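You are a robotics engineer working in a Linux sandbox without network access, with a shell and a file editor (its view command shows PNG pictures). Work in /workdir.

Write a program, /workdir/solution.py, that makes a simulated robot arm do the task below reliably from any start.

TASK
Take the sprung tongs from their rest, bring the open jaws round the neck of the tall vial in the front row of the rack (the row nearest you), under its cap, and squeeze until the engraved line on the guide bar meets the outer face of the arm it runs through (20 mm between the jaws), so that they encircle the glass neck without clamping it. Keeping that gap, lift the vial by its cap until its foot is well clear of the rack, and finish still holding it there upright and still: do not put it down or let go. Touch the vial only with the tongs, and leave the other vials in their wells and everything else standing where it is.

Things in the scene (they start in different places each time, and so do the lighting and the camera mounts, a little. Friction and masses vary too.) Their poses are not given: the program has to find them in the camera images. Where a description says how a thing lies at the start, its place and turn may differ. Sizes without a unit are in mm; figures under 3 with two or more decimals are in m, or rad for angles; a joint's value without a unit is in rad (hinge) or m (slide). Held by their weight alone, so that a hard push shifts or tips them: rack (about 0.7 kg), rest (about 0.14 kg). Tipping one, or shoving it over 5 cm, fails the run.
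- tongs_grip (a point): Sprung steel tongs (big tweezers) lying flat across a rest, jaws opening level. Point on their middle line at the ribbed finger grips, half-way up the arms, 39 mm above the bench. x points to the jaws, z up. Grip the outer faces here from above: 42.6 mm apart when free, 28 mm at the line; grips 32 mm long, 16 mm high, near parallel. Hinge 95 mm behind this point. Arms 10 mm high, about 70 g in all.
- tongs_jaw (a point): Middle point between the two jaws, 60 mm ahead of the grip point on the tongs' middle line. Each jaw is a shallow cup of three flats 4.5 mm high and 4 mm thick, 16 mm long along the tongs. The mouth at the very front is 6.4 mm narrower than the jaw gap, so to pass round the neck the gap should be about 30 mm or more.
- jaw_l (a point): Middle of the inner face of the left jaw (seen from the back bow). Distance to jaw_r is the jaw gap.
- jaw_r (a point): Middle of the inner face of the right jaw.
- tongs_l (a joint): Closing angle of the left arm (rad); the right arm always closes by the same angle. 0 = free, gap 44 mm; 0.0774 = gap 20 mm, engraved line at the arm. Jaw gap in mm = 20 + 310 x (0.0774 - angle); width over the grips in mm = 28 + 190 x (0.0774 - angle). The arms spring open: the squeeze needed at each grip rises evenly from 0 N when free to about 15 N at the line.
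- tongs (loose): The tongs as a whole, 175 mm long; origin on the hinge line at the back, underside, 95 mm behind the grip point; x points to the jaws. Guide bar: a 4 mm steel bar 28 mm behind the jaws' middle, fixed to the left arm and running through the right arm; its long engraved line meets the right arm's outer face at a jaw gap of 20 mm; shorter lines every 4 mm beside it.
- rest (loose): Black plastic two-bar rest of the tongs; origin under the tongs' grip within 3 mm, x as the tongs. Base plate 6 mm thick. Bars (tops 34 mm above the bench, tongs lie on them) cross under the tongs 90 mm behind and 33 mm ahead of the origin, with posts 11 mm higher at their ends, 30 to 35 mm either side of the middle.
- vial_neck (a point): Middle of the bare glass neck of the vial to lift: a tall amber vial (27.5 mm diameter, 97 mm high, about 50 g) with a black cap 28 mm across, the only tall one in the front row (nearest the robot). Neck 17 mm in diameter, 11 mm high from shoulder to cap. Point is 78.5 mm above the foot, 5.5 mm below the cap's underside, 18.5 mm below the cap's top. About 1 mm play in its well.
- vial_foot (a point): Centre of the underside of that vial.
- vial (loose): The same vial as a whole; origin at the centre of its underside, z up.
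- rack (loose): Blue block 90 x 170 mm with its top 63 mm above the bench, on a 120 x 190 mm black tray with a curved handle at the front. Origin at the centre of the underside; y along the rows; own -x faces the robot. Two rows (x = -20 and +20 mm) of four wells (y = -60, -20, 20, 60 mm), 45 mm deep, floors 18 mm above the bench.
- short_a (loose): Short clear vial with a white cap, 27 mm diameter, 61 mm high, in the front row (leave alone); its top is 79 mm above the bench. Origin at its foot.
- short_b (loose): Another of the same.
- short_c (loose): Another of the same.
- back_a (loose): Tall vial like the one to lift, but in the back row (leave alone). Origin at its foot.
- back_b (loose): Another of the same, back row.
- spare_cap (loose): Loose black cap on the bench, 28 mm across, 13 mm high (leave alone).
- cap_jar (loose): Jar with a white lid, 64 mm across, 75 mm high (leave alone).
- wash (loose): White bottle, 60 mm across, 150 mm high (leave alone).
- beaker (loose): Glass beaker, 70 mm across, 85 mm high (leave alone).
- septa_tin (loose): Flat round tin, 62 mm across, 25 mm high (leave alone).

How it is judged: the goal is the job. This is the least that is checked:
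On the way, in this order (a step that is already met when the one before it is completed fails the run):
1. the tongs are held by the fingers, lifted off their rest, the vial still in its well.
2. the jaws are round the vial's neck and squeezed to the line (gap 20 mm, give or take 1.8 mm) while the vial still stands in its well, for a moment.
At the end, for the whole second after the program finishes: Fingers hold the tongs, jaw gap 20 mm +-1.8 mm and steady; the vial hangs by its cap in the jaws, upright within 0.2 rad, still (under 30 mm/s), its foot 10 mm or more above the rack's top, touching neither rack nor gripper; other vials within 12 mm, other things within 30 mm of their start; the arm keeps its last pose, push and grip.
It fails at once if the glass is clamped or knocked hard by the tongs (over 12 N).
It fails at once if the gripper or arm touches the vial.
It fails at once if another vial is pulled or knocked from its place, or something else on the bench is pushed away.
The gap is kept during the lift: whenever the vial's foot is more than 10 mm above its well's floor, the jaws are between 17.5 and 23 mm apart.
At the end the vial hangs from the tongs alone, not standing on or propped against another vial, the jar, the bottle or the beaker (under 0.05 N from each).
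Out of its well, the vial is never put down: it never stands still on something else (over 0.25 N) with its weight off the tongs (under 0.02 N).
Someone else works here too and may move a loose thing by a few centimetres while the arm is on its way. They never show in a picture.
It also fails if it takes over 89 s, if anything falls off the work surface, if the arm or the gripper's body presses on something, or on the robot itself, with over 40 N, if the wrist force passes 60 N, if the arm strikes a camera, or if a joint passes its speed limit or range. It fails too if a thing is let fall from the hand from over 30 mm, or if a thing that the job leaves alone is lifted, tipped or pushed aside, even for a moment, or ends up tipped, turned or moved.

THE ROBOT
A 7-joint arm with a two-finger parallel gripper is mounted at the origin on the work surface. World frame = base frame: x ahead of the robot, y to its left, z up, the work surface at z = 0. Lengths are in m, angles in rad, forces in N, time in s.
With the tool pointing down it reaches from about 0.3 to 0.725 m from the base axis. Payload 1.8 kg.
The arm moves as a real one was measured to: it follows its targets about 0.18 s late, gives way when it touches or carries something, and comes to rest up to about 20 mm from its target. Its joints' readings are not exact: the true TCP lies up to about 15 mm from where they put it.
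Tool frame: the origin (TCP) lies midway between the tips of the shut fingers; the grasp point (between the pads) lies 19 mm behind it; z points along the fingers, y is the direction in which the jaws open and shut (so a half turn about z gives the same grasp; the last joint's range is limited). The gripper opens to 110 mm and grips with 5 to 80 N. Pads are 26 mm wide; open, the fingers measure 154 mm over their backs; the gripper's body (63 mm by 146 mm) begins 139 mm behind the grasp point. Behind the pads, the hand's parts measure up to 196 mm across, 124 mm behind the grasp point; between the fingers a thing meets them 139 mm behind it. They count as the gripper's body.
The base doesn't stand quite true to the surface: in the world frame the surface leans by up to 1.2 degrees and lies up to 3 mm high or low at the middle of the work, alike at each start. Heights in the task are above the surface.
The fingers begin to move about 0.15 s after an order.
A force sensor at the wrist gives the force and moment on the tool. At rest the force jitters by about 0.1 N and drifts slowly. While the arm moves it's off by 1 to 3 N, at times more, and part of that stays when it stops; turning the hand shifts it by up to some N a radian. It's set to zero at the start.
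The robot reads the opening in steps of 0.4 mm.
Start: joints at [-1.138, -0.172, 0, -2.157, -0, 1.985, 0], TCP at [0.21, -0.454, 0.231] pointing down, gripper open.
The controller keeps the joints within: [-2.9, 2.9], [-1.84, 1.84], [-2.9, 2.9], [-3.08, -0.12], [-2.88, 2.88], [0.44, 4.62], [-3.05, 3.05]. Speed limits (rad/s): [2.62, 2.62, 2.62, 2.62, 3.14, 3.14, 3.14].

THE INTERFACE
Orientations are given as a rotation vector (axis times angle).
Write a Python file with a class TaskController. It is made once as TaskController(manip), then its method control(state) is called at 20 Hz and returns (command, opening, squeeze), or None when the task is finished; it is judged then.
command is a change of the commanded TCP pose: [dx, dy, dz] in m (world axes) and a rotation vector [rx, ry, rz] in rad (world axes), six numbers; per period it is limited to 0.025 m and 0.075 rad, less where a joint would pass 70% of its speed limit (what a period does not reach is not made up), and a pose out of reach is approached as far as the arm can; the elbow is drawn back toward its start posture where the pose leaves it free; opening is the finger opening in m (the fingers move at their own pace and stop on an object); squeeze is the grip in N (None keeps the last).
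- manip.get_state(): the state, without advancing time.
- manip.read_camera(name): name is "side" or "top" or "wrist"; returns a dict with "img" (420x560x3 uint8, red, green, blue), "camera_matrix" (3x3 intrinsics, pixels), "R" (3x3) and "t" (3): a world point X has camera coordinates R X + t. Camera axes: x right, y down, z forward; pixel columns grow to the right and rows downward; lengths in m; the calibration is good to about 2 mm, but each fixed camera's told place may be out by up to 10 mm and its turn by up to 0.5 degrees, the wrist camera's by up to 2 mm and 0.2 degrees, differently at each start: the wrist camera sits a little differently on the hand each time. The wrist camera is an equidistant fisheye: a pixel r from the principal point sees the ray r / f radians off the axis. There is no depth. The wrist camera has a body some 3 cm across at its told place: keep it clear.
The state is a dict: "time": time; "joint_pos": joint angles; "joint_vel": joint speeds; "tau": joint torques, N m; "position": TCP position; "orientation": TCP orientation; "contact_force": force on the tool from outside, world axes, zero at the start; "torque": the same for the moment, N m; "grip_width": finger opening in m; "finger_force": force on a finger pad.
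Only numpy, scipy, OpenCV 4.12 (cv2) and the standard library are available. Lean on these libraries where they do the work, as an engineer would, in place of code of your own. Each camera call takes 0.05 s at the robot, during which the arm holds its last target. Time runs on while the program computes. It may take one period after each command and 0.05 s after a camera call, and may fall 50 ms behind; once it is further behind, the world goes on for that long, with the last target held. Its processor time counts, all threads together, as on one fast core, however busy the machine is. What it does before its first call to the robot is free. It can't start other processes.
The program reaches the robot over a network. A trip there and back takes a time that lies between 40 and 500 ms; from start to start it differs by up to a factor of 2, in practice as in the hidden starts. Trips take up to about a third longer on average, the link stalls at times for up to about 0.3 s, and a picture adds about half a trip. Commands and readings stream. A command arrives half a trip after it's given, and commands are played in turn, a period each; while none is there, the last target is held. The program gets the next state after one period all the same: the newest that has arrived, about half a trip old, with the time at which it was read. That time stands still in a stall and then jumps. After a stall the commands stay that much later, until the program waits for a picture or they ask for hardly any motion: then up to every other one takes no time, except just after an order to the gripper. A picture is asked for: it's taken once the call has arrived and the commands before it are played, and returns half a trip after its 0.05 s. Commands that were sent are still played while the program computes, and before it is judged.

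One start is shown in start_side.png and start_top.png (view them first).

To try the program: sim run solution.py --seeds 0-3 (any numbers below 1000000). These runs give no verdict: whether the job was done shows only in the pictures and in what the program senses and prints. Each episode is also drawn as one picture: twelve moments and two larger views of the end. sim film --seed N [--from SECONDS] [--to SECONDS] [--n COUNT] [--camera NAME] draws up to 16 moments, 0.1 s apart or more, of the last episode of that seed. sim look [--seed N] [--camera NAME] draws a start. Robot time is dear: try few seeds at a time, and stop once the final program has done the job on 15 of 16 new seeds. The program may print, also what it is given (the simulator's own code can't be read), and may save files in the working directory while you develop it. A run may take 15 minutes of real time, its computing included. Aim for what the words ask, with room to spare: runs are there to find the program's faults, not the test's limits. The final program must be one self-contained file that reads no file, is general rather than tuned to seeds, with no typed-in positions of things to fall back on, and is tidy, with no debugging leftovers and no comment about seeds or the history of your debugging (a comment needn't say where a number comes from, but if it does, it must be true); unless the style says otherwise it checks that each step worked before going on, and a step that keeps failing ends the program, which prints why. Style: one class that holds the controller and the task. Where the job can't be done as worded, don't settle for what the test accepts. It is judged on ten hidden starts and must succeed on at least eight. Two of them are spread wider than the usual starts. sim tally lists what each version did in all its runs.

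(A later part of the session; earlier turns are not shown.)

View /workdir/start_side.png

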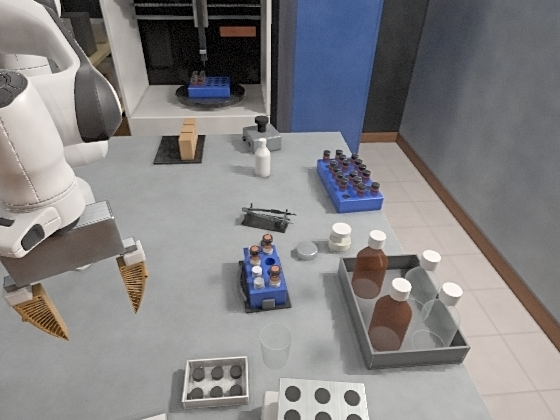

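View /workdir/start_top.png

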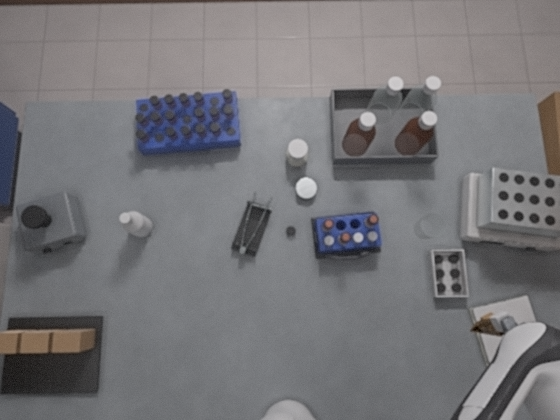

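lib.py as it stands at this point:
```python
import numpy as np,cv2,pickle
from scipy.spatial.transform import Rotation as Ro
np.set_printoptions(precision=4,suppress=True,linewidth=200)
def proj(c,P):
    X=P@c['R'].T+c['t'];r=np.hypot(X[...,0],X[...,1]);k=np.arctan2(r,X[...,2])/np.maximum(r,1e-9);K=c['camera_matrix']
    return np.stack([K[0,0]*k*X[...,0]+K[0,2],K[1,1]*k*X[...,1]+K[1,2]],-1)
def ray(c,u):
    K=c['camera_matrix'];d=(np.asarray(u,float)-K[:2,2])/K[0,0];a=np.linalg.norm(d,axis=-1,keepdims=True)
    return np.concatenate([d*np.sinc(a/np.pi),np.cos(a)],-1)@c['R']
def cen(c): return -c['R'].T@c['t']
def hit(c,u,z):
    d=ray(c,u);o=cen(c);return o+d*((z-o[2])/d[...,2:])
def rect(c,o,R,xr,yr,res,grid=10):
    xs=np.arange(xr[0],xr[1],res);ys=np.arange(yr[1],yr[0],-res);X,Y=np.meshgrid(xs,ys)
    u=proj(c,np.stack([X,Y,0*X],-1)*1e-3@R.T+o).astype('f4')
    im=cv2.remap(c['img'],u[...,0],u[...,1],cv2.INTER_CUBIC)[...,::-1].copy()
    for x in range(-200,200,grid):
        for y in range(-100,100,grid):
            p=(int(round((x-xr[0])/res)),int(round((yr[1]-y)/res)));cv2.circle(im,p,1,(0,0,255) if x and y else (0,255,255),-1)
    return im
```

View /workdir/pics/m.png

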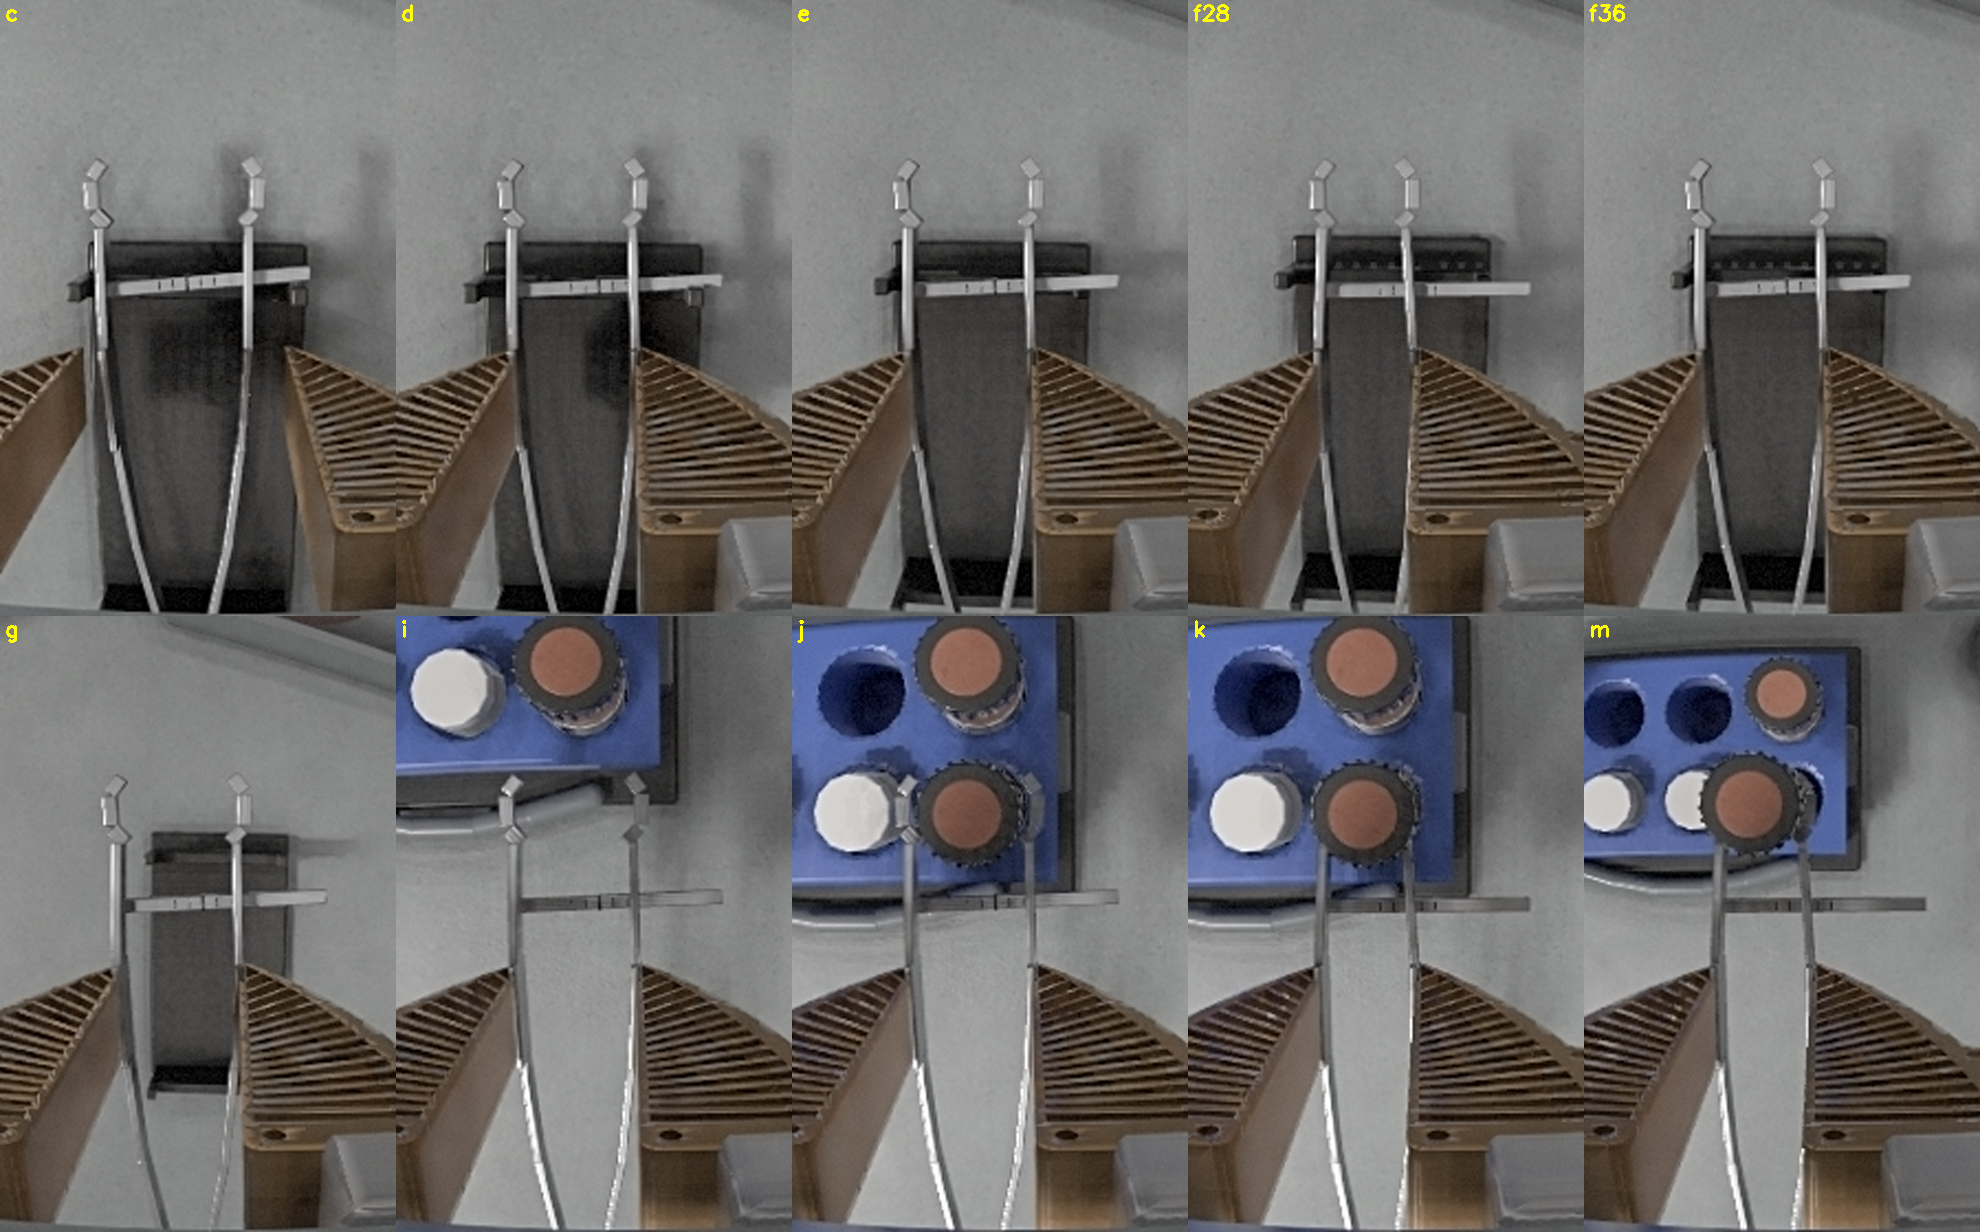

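```bash
cd /workdir; cat >> lib.py <<'E'
A=[0,0,0,.0825,-.0825,0,.088];D=[.333,0,.316,0,.384,0,0];AL=np.array([0,-1,1,1,-1,1,1])*np.pi/2
def jac(q,p):
    T=np.eye(4);J=[]
    for a,d,al,t in zip(A,D,AL,q):
        ca,sa,c,s=np.cos(al),np.sin(al),np.cos(t),np.sin(t)
        T=T@np.array([[c,-s,0,a],[s*ca,c*ca,-sa,-sa*d],[s*sa,c*sa,ca,ca*d],[0,0,0,1]])
        J.append(np.r_[np.cross(T[:3,2],p-T[:3,3]),T[:3,2]])
    return np.array(J).T,T
E
cat > a3.py <<'E'
from lib import *
log,pics=pickle.load(open('d/p2.pkl','rb'))
st=log[0][0];J,T=jac(st['joint_pos'],st['position']);print(T[:3,:3].T@(st['position']-T[:3,3]))
t=np.array([l[0]['time'] for l in log]);q=np.array([l[0]['joint_pos'] for l in log]);E=[]
for l in log:
    st=l[0];i=max(0,np.searchsorted(t,st['time']-.4)-1);_,p,r,_,b=log[i]
    d=np.r_[p+b[:3]-st['position'],(Ro.from_rotvec(b[3:])*Ro.from_rotvec(r)*Ro.from_rotvec(st['orientation']).inv()).as_rotvec()]
    J=jac(st['joint_pos'],st['position'])[0];E.append(np.insert(np.linalg.solve(np.delete(J,2,1),d),2,0))
E=np.array(E);im=np.full((7*170,1700,3),255,'u1');v=np.gradient(q,axis=0)/.05
for j in range(7):
    y0=85+170*j
    for k in(-.01,0,.01): cv2.line(im,(0,int(y0-k*4000)),(1700,int(y0-k*4000)),(200,200,200))
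    cv2.polylines(im,[np.c_[t*30,y0-np.clip(E[:,j]*4000,-80,80)].astype('i4')],0,(0,0,255))
    cv2.polylines(im,[np.c_[t*30,y0-60*np.tanh(v[:,j]/.02)].astype('i4')],0,(255,0,0))
cv2.imwrite('pics/m.png',im)
P={t:(c,s) for t,c,s in pics};ims=[]
for k in('c','f28','f27'):
    c,s=P[k];R=Ro.from_rotvec(s['orientation']).as_matrix()@np.diag([1,-1,-1]);ims.append(rect(c,s['position']+R[:,2]*.022,R,(-75,75),(-48,30),.1,5))
cv2.imwrite('pics/m2.png',np.vstack(ims[:2]))
E
python3 a3.py
```

View /workdir/pics/m.png

View /workdir/pics/m2.png

```text
[ 0.     -0.      0.3483]
```

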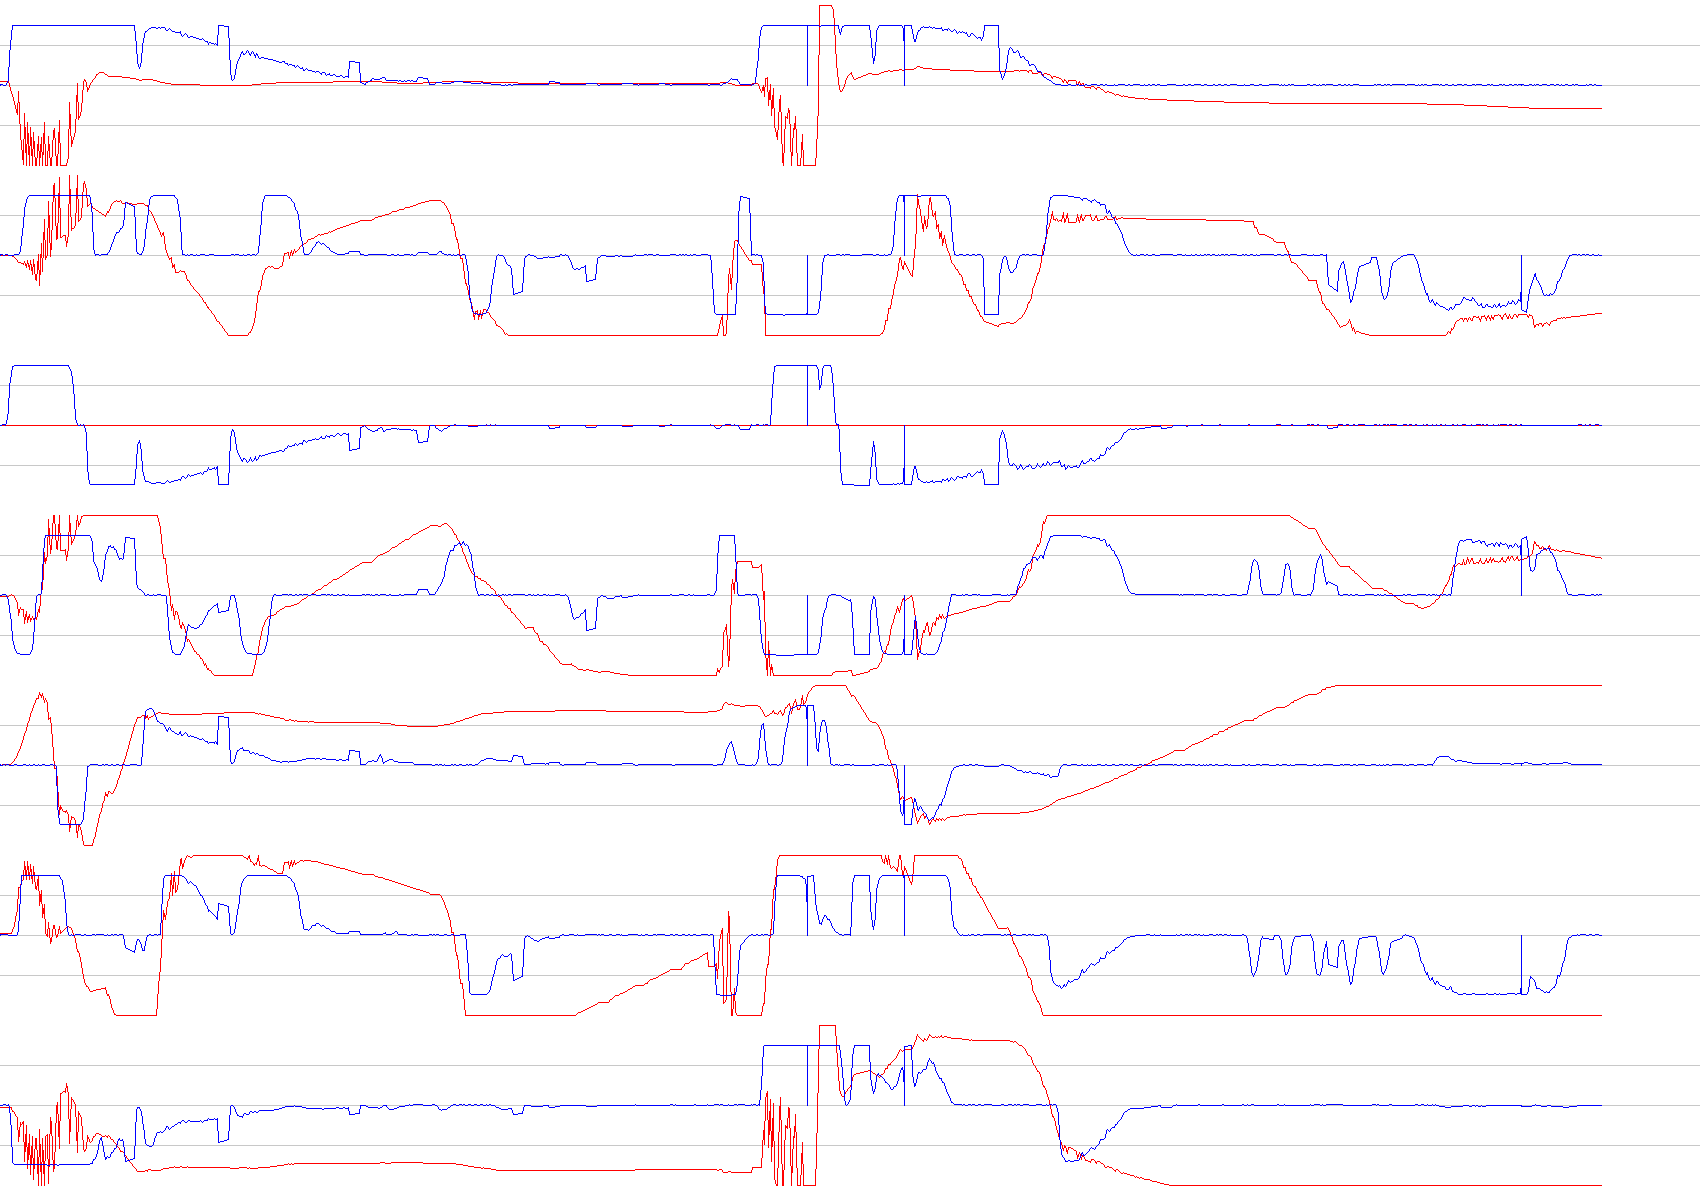

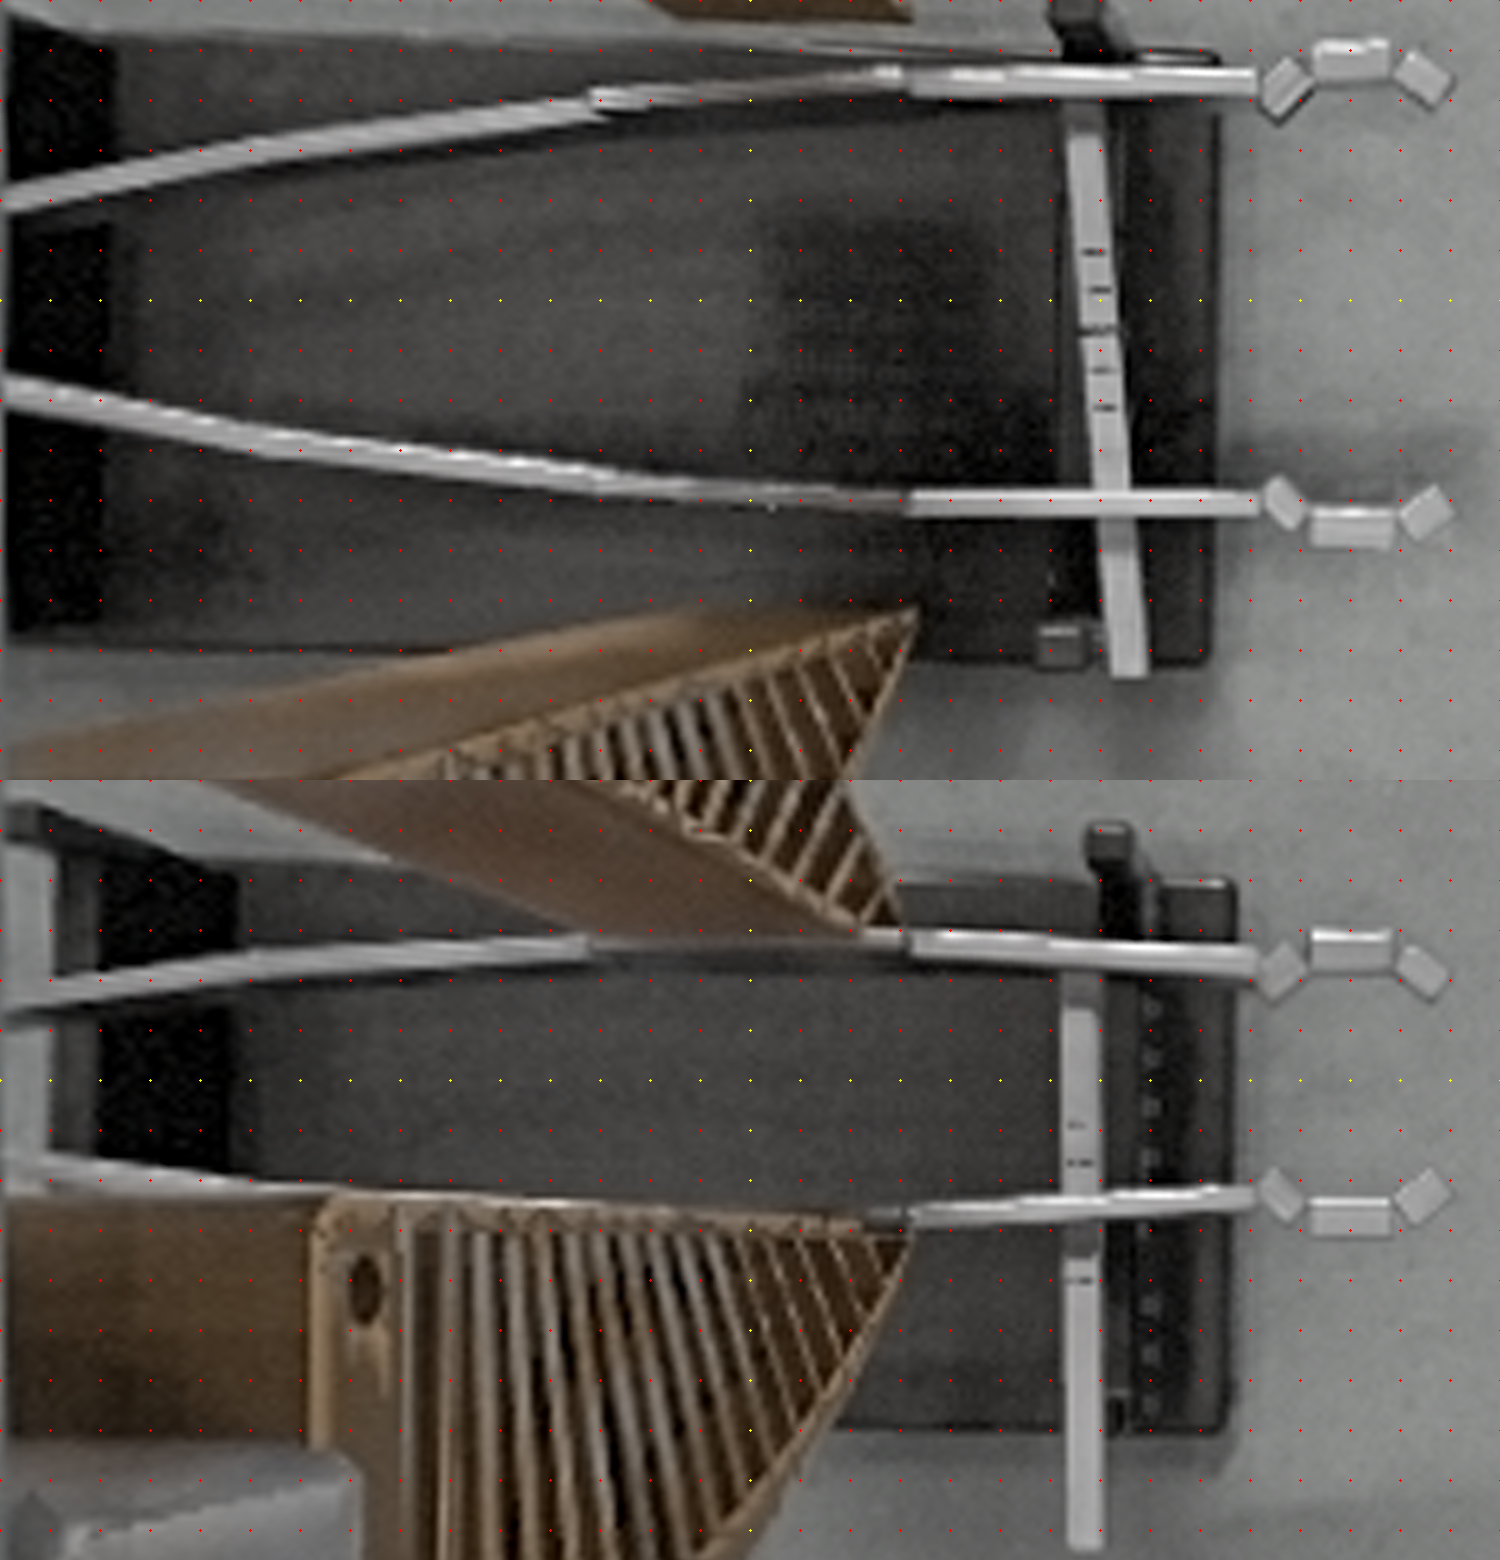

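```bash
cd /workdir; cat > a4.py <<'E'
from lib import *
from scipy.optimize import least_squares
log,pics=pickle.load(open('d/p2.pkl','rb'))
t=np.array([l[0]['time'] for l in log]);q=np.array([l[0]['joint_pos'] for l in log]);V=np.array([l[0]['joint_vel'] for l in log]);E=[];Js=[];Dd=[]
C=np.array([np.r_[l[1]+l[4][:3]] for l in log])
for l in log:
    st=l[0];i=max(0,np.searchsorted(t,st['time']-.4)-1);_,p,r,_,b=log[i]
    d=np.r_[p+b[:3]-st['position'],(Ro.from_rotvec(b[3:])*Ro.from_rotvec(r)*Ro.from_rotvec(st['orientation']).inv()).as_rotvec()]
    J,T=jac(st['joint_pos'],st['position']);E.append(np.insert(np.linalg.solve(np.delete(J,2,1),d),2,0));Js.append(jac(st['joint_pos'],T[:3,3]+T[:3,2]*.107)[0])
E=np.array(E);Js=np.array(Js)
for kx,kr in((750,15),(400,15)):
  K=np.diag([40,30,50,25,35,25,10])+np.einsum('nij,i,nik->njk',Js,np.array([kx]*3+[kr]*3),Js)
  T=np.einsum('njk,nk->nj',K,E)
  im=np.full((7*170,1700,3),255,'u1')
  for j in range(7):
    y0=85+170*j
    for k in(-2,-1,0,1,2): cv2.line(im,(0,int(y0-k*30)),(1700,int(y0-k*30)),(200,200,200))
    cv2.polylines(im,[np.c_[t*30,y0-np.clip(T[:,j]*30,-80,80)].astype('i4')],0,(0,0,255))
    cv2.polylines(im,[np.c_[t*30,y0-60*np.tanh(V[:,j]/.02)].astype('i4')],0,(255,0,0))
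    slow=np.abs(V).max(1)<.15
    print(kx,j,[(round(np.median(T[m,j]),2),round(np.std(T[m,j]),2),m.sum()) for m in (slow&(V[:,j]>.006),slow&(V[:,j]<-.006)) if m.any()])
  cv2.imwrite('pics/m%d.png'%kx,im)
E
python3 a4.py
```

View /workdir/pics/m400.png

```text
750 0 [(np.float64(0.5), np.float64(0.4), np.int64(249))]
750 1 [(np.float64(-0.84), np.float64(0.93), np.int64(154)), (np.float64(-4.25), np.float64(0.78), np.int64(142))]
750 2 [(np.float64(-0.91), np.float64(0.71), np.int64(9)), (np.float64(0.49), np.float64(0.22), np.int64(290))]
750 3 [(np.float64(2.75), np.float64(0.61), np.int64(208)), (np.float64(0.32), np.float64(0.79), np.int64(114))]
750 4 [(np.float64(0.51), np.float64(0.03), np.int64(56)), (np.float64(-0.48), np.float64(0.1), np.int64(30))]
750 5 [(np.float64(0.76), np.float64(0.11), np.int64(133)), (np.float64(-0.28), np.float64(0.1), np.int64(207))]
750 6 [(np.float64(0.22), np.float64(0.08), np.int64(54)), (np.float64(-0.31), np.float64(0.1), np.int64(105))]
400 0 [(np.float64(0.35), np.float64(0.25), np.int64(249))]
400 1 [(np.float64(-0.26), np.float64(0.51), np.int64(154)), (np.float64(-2.49), np.float64(0.46), np.int64(142))]
400 2 [(np.float64(-0.52), np.float64(0.41), np.int64(9)), (np.float64(0.29), np.float64(0.12), np.int64(290))]
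400 3 [(np.float64(1.63), np.float64(0.31), np.int64(208)), (np.float64(0.08), np.float64(0.44), np.int64(114))]
400 4 [(np.float64(0.5), np.float64(0.03), np.int64(56)), (np.float64(-0.5), np.float64(0.1), np.int64(30))]
400 5 [(np.float64(0.73), np.float64(0.14), np.int64(133)), (np.float64(-0.53), np.float64(0.07), np.int64(207))]
400 6 [(np.float64(0.22), np.float64(0.08), np.int64(54)), (np.float64(-0.31), np.float64(0.1), np.int64(105))]
```

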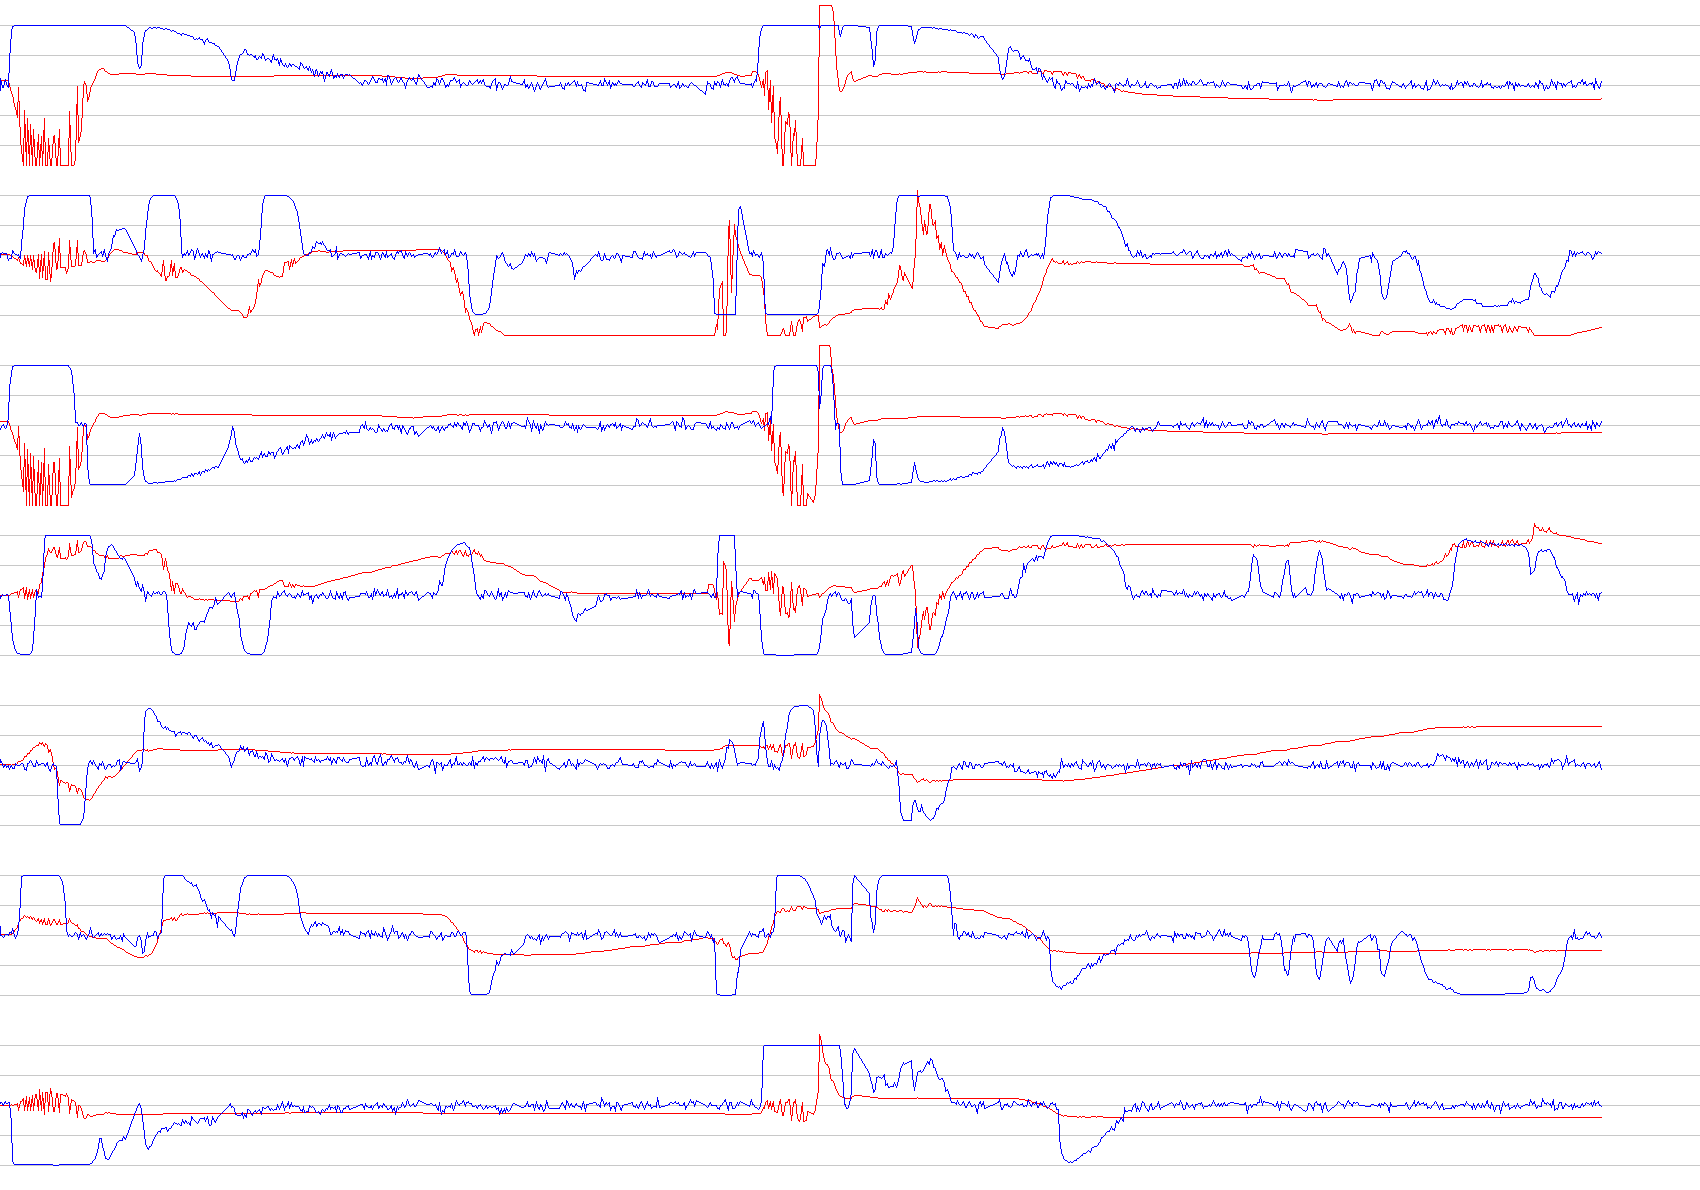

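```bash
cd /workdir; for s in $(seq 22 61); do p=$(sim look --seed $s --camera top | awk '{print $2}'); mv $p looks/top_$s.png; done; p=$(sim look --seed 11 --camera side | awk '{print $2}'); mv $p looks/side_11.png; python3 - <<'E'
import cv2,numpy as np
def f(s):
    im=cv2.resize(cv2.imread('looks/top_%d.png'%s)[140:320,90:470],None,fx=1,fy=1,interpolation=cv2.INTER_CUBIC);cv2.putText(im,str(s),(5,15),0,.5,(0,255,255));return im
ims=[f(s) for s in range(22,62)]
cv2.imwrite('pics/m.png',np.vstack([np.hstack(ims[i*5:i*5+5]) for i in range(8)]))
a=cv2.resize(cv2.imread('looks/top_11.png')[150:290,100:260],None,fx=5,fy=5,interpolation=cv2.INTER_CUBIC);b=cv2.resize(cv2.imread('looks/side_11.png')[110:250,180:340],None,fx=5,fy=5,interpolation=cv2.INTER_CUBIC)
cv2.imwrite('pics/m2.png',np.hstack([a,b]))
E
```

View /workdir/pics/m.png

View /workdir/pics/m2.png

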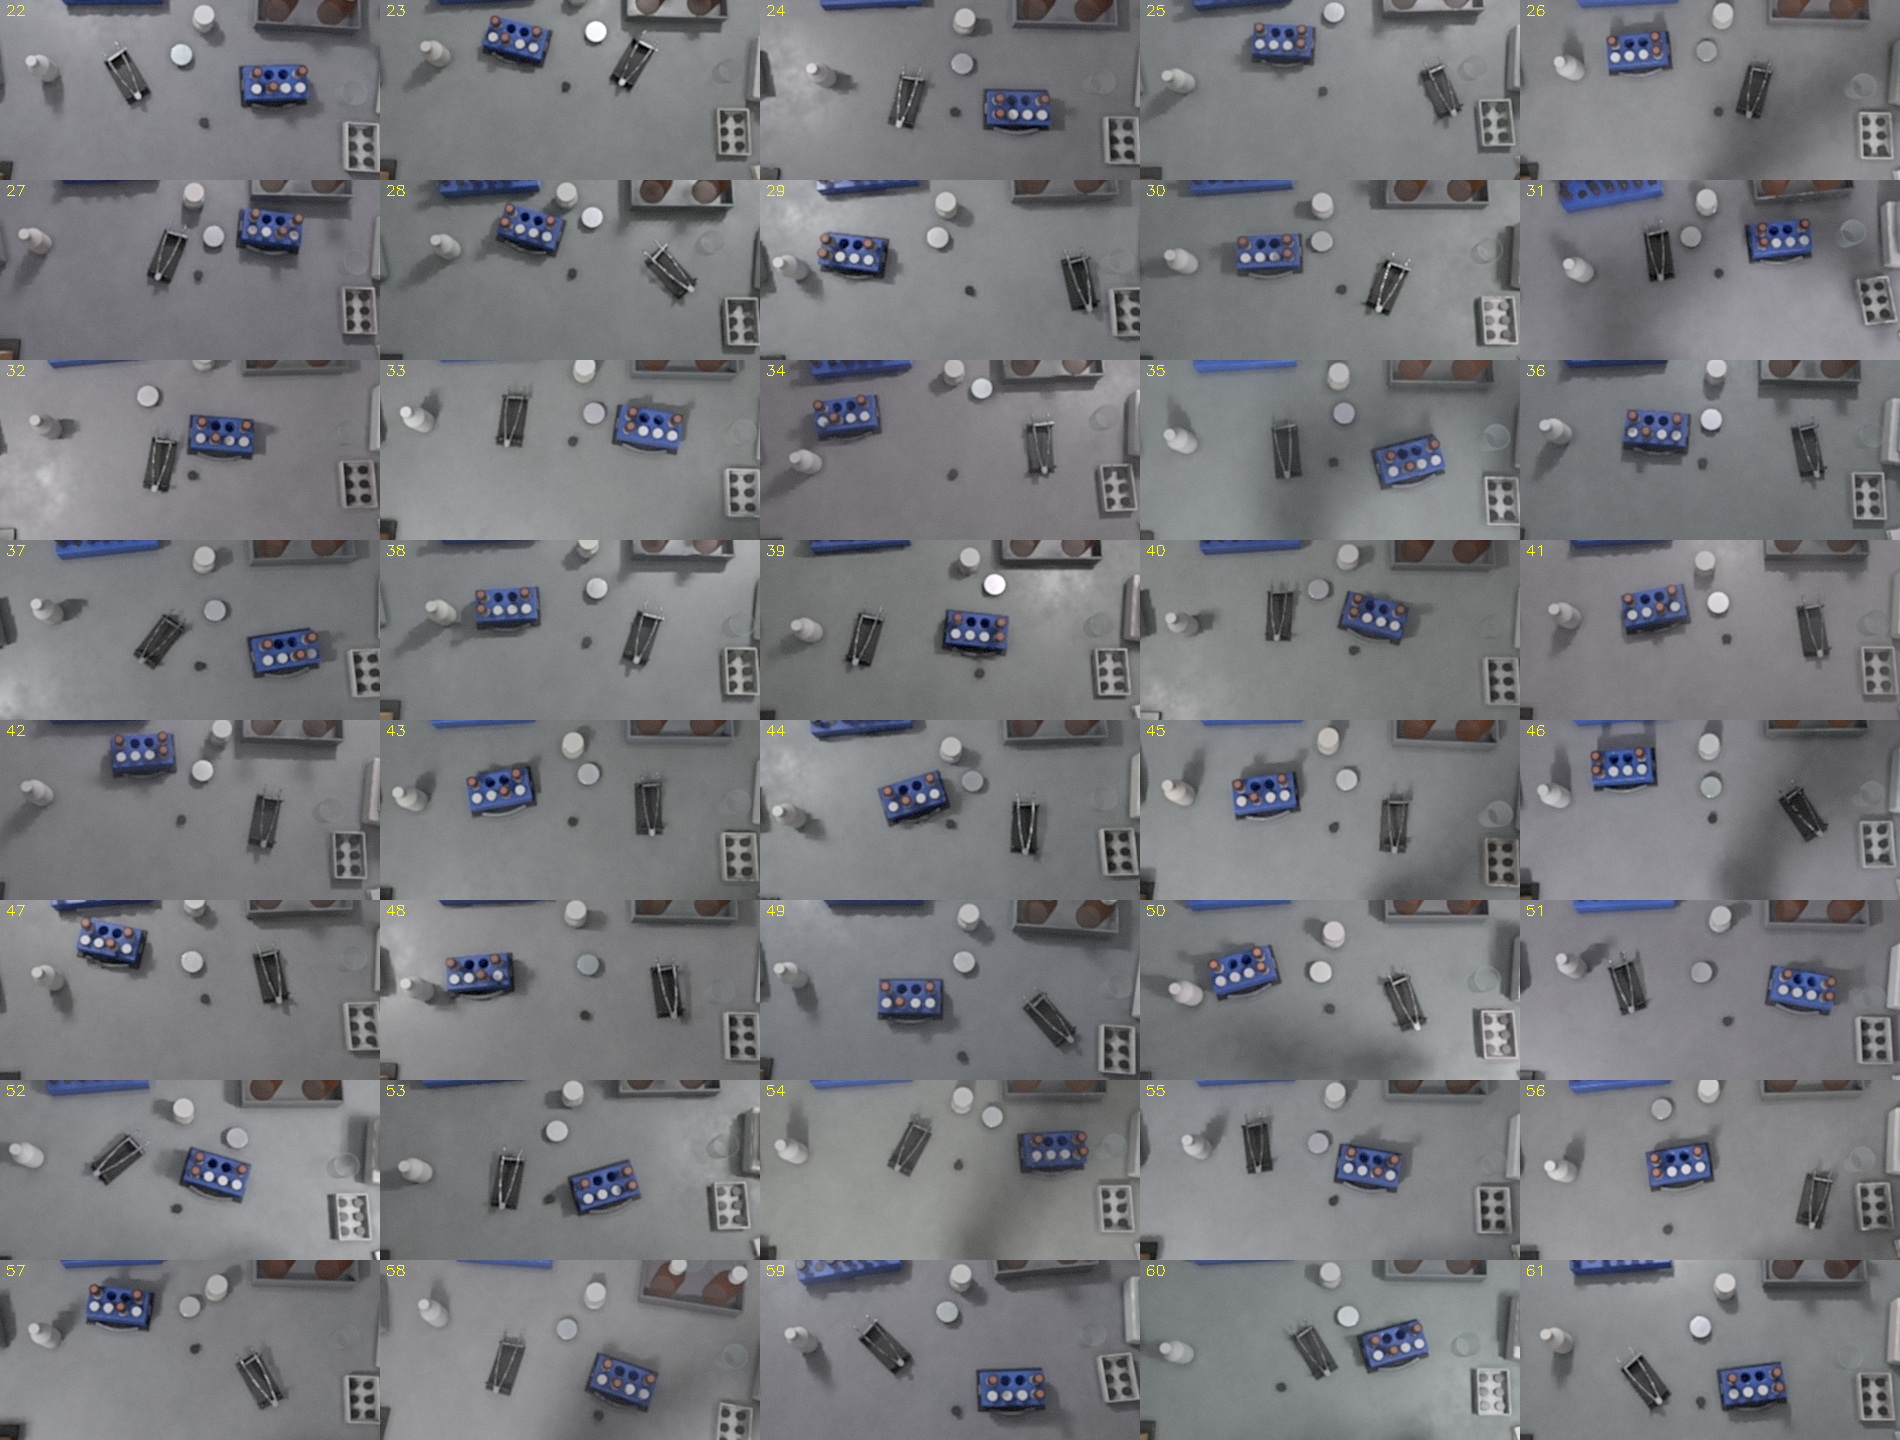

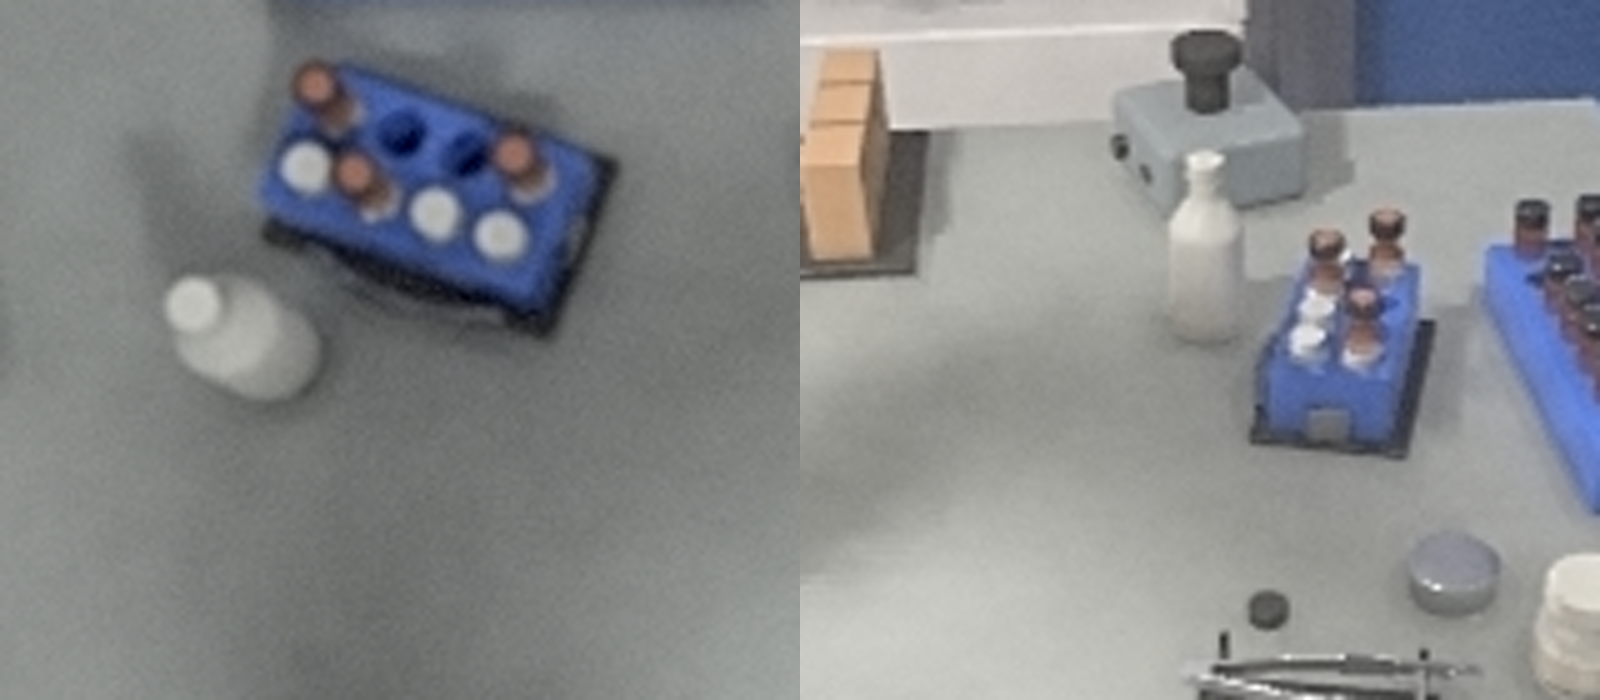

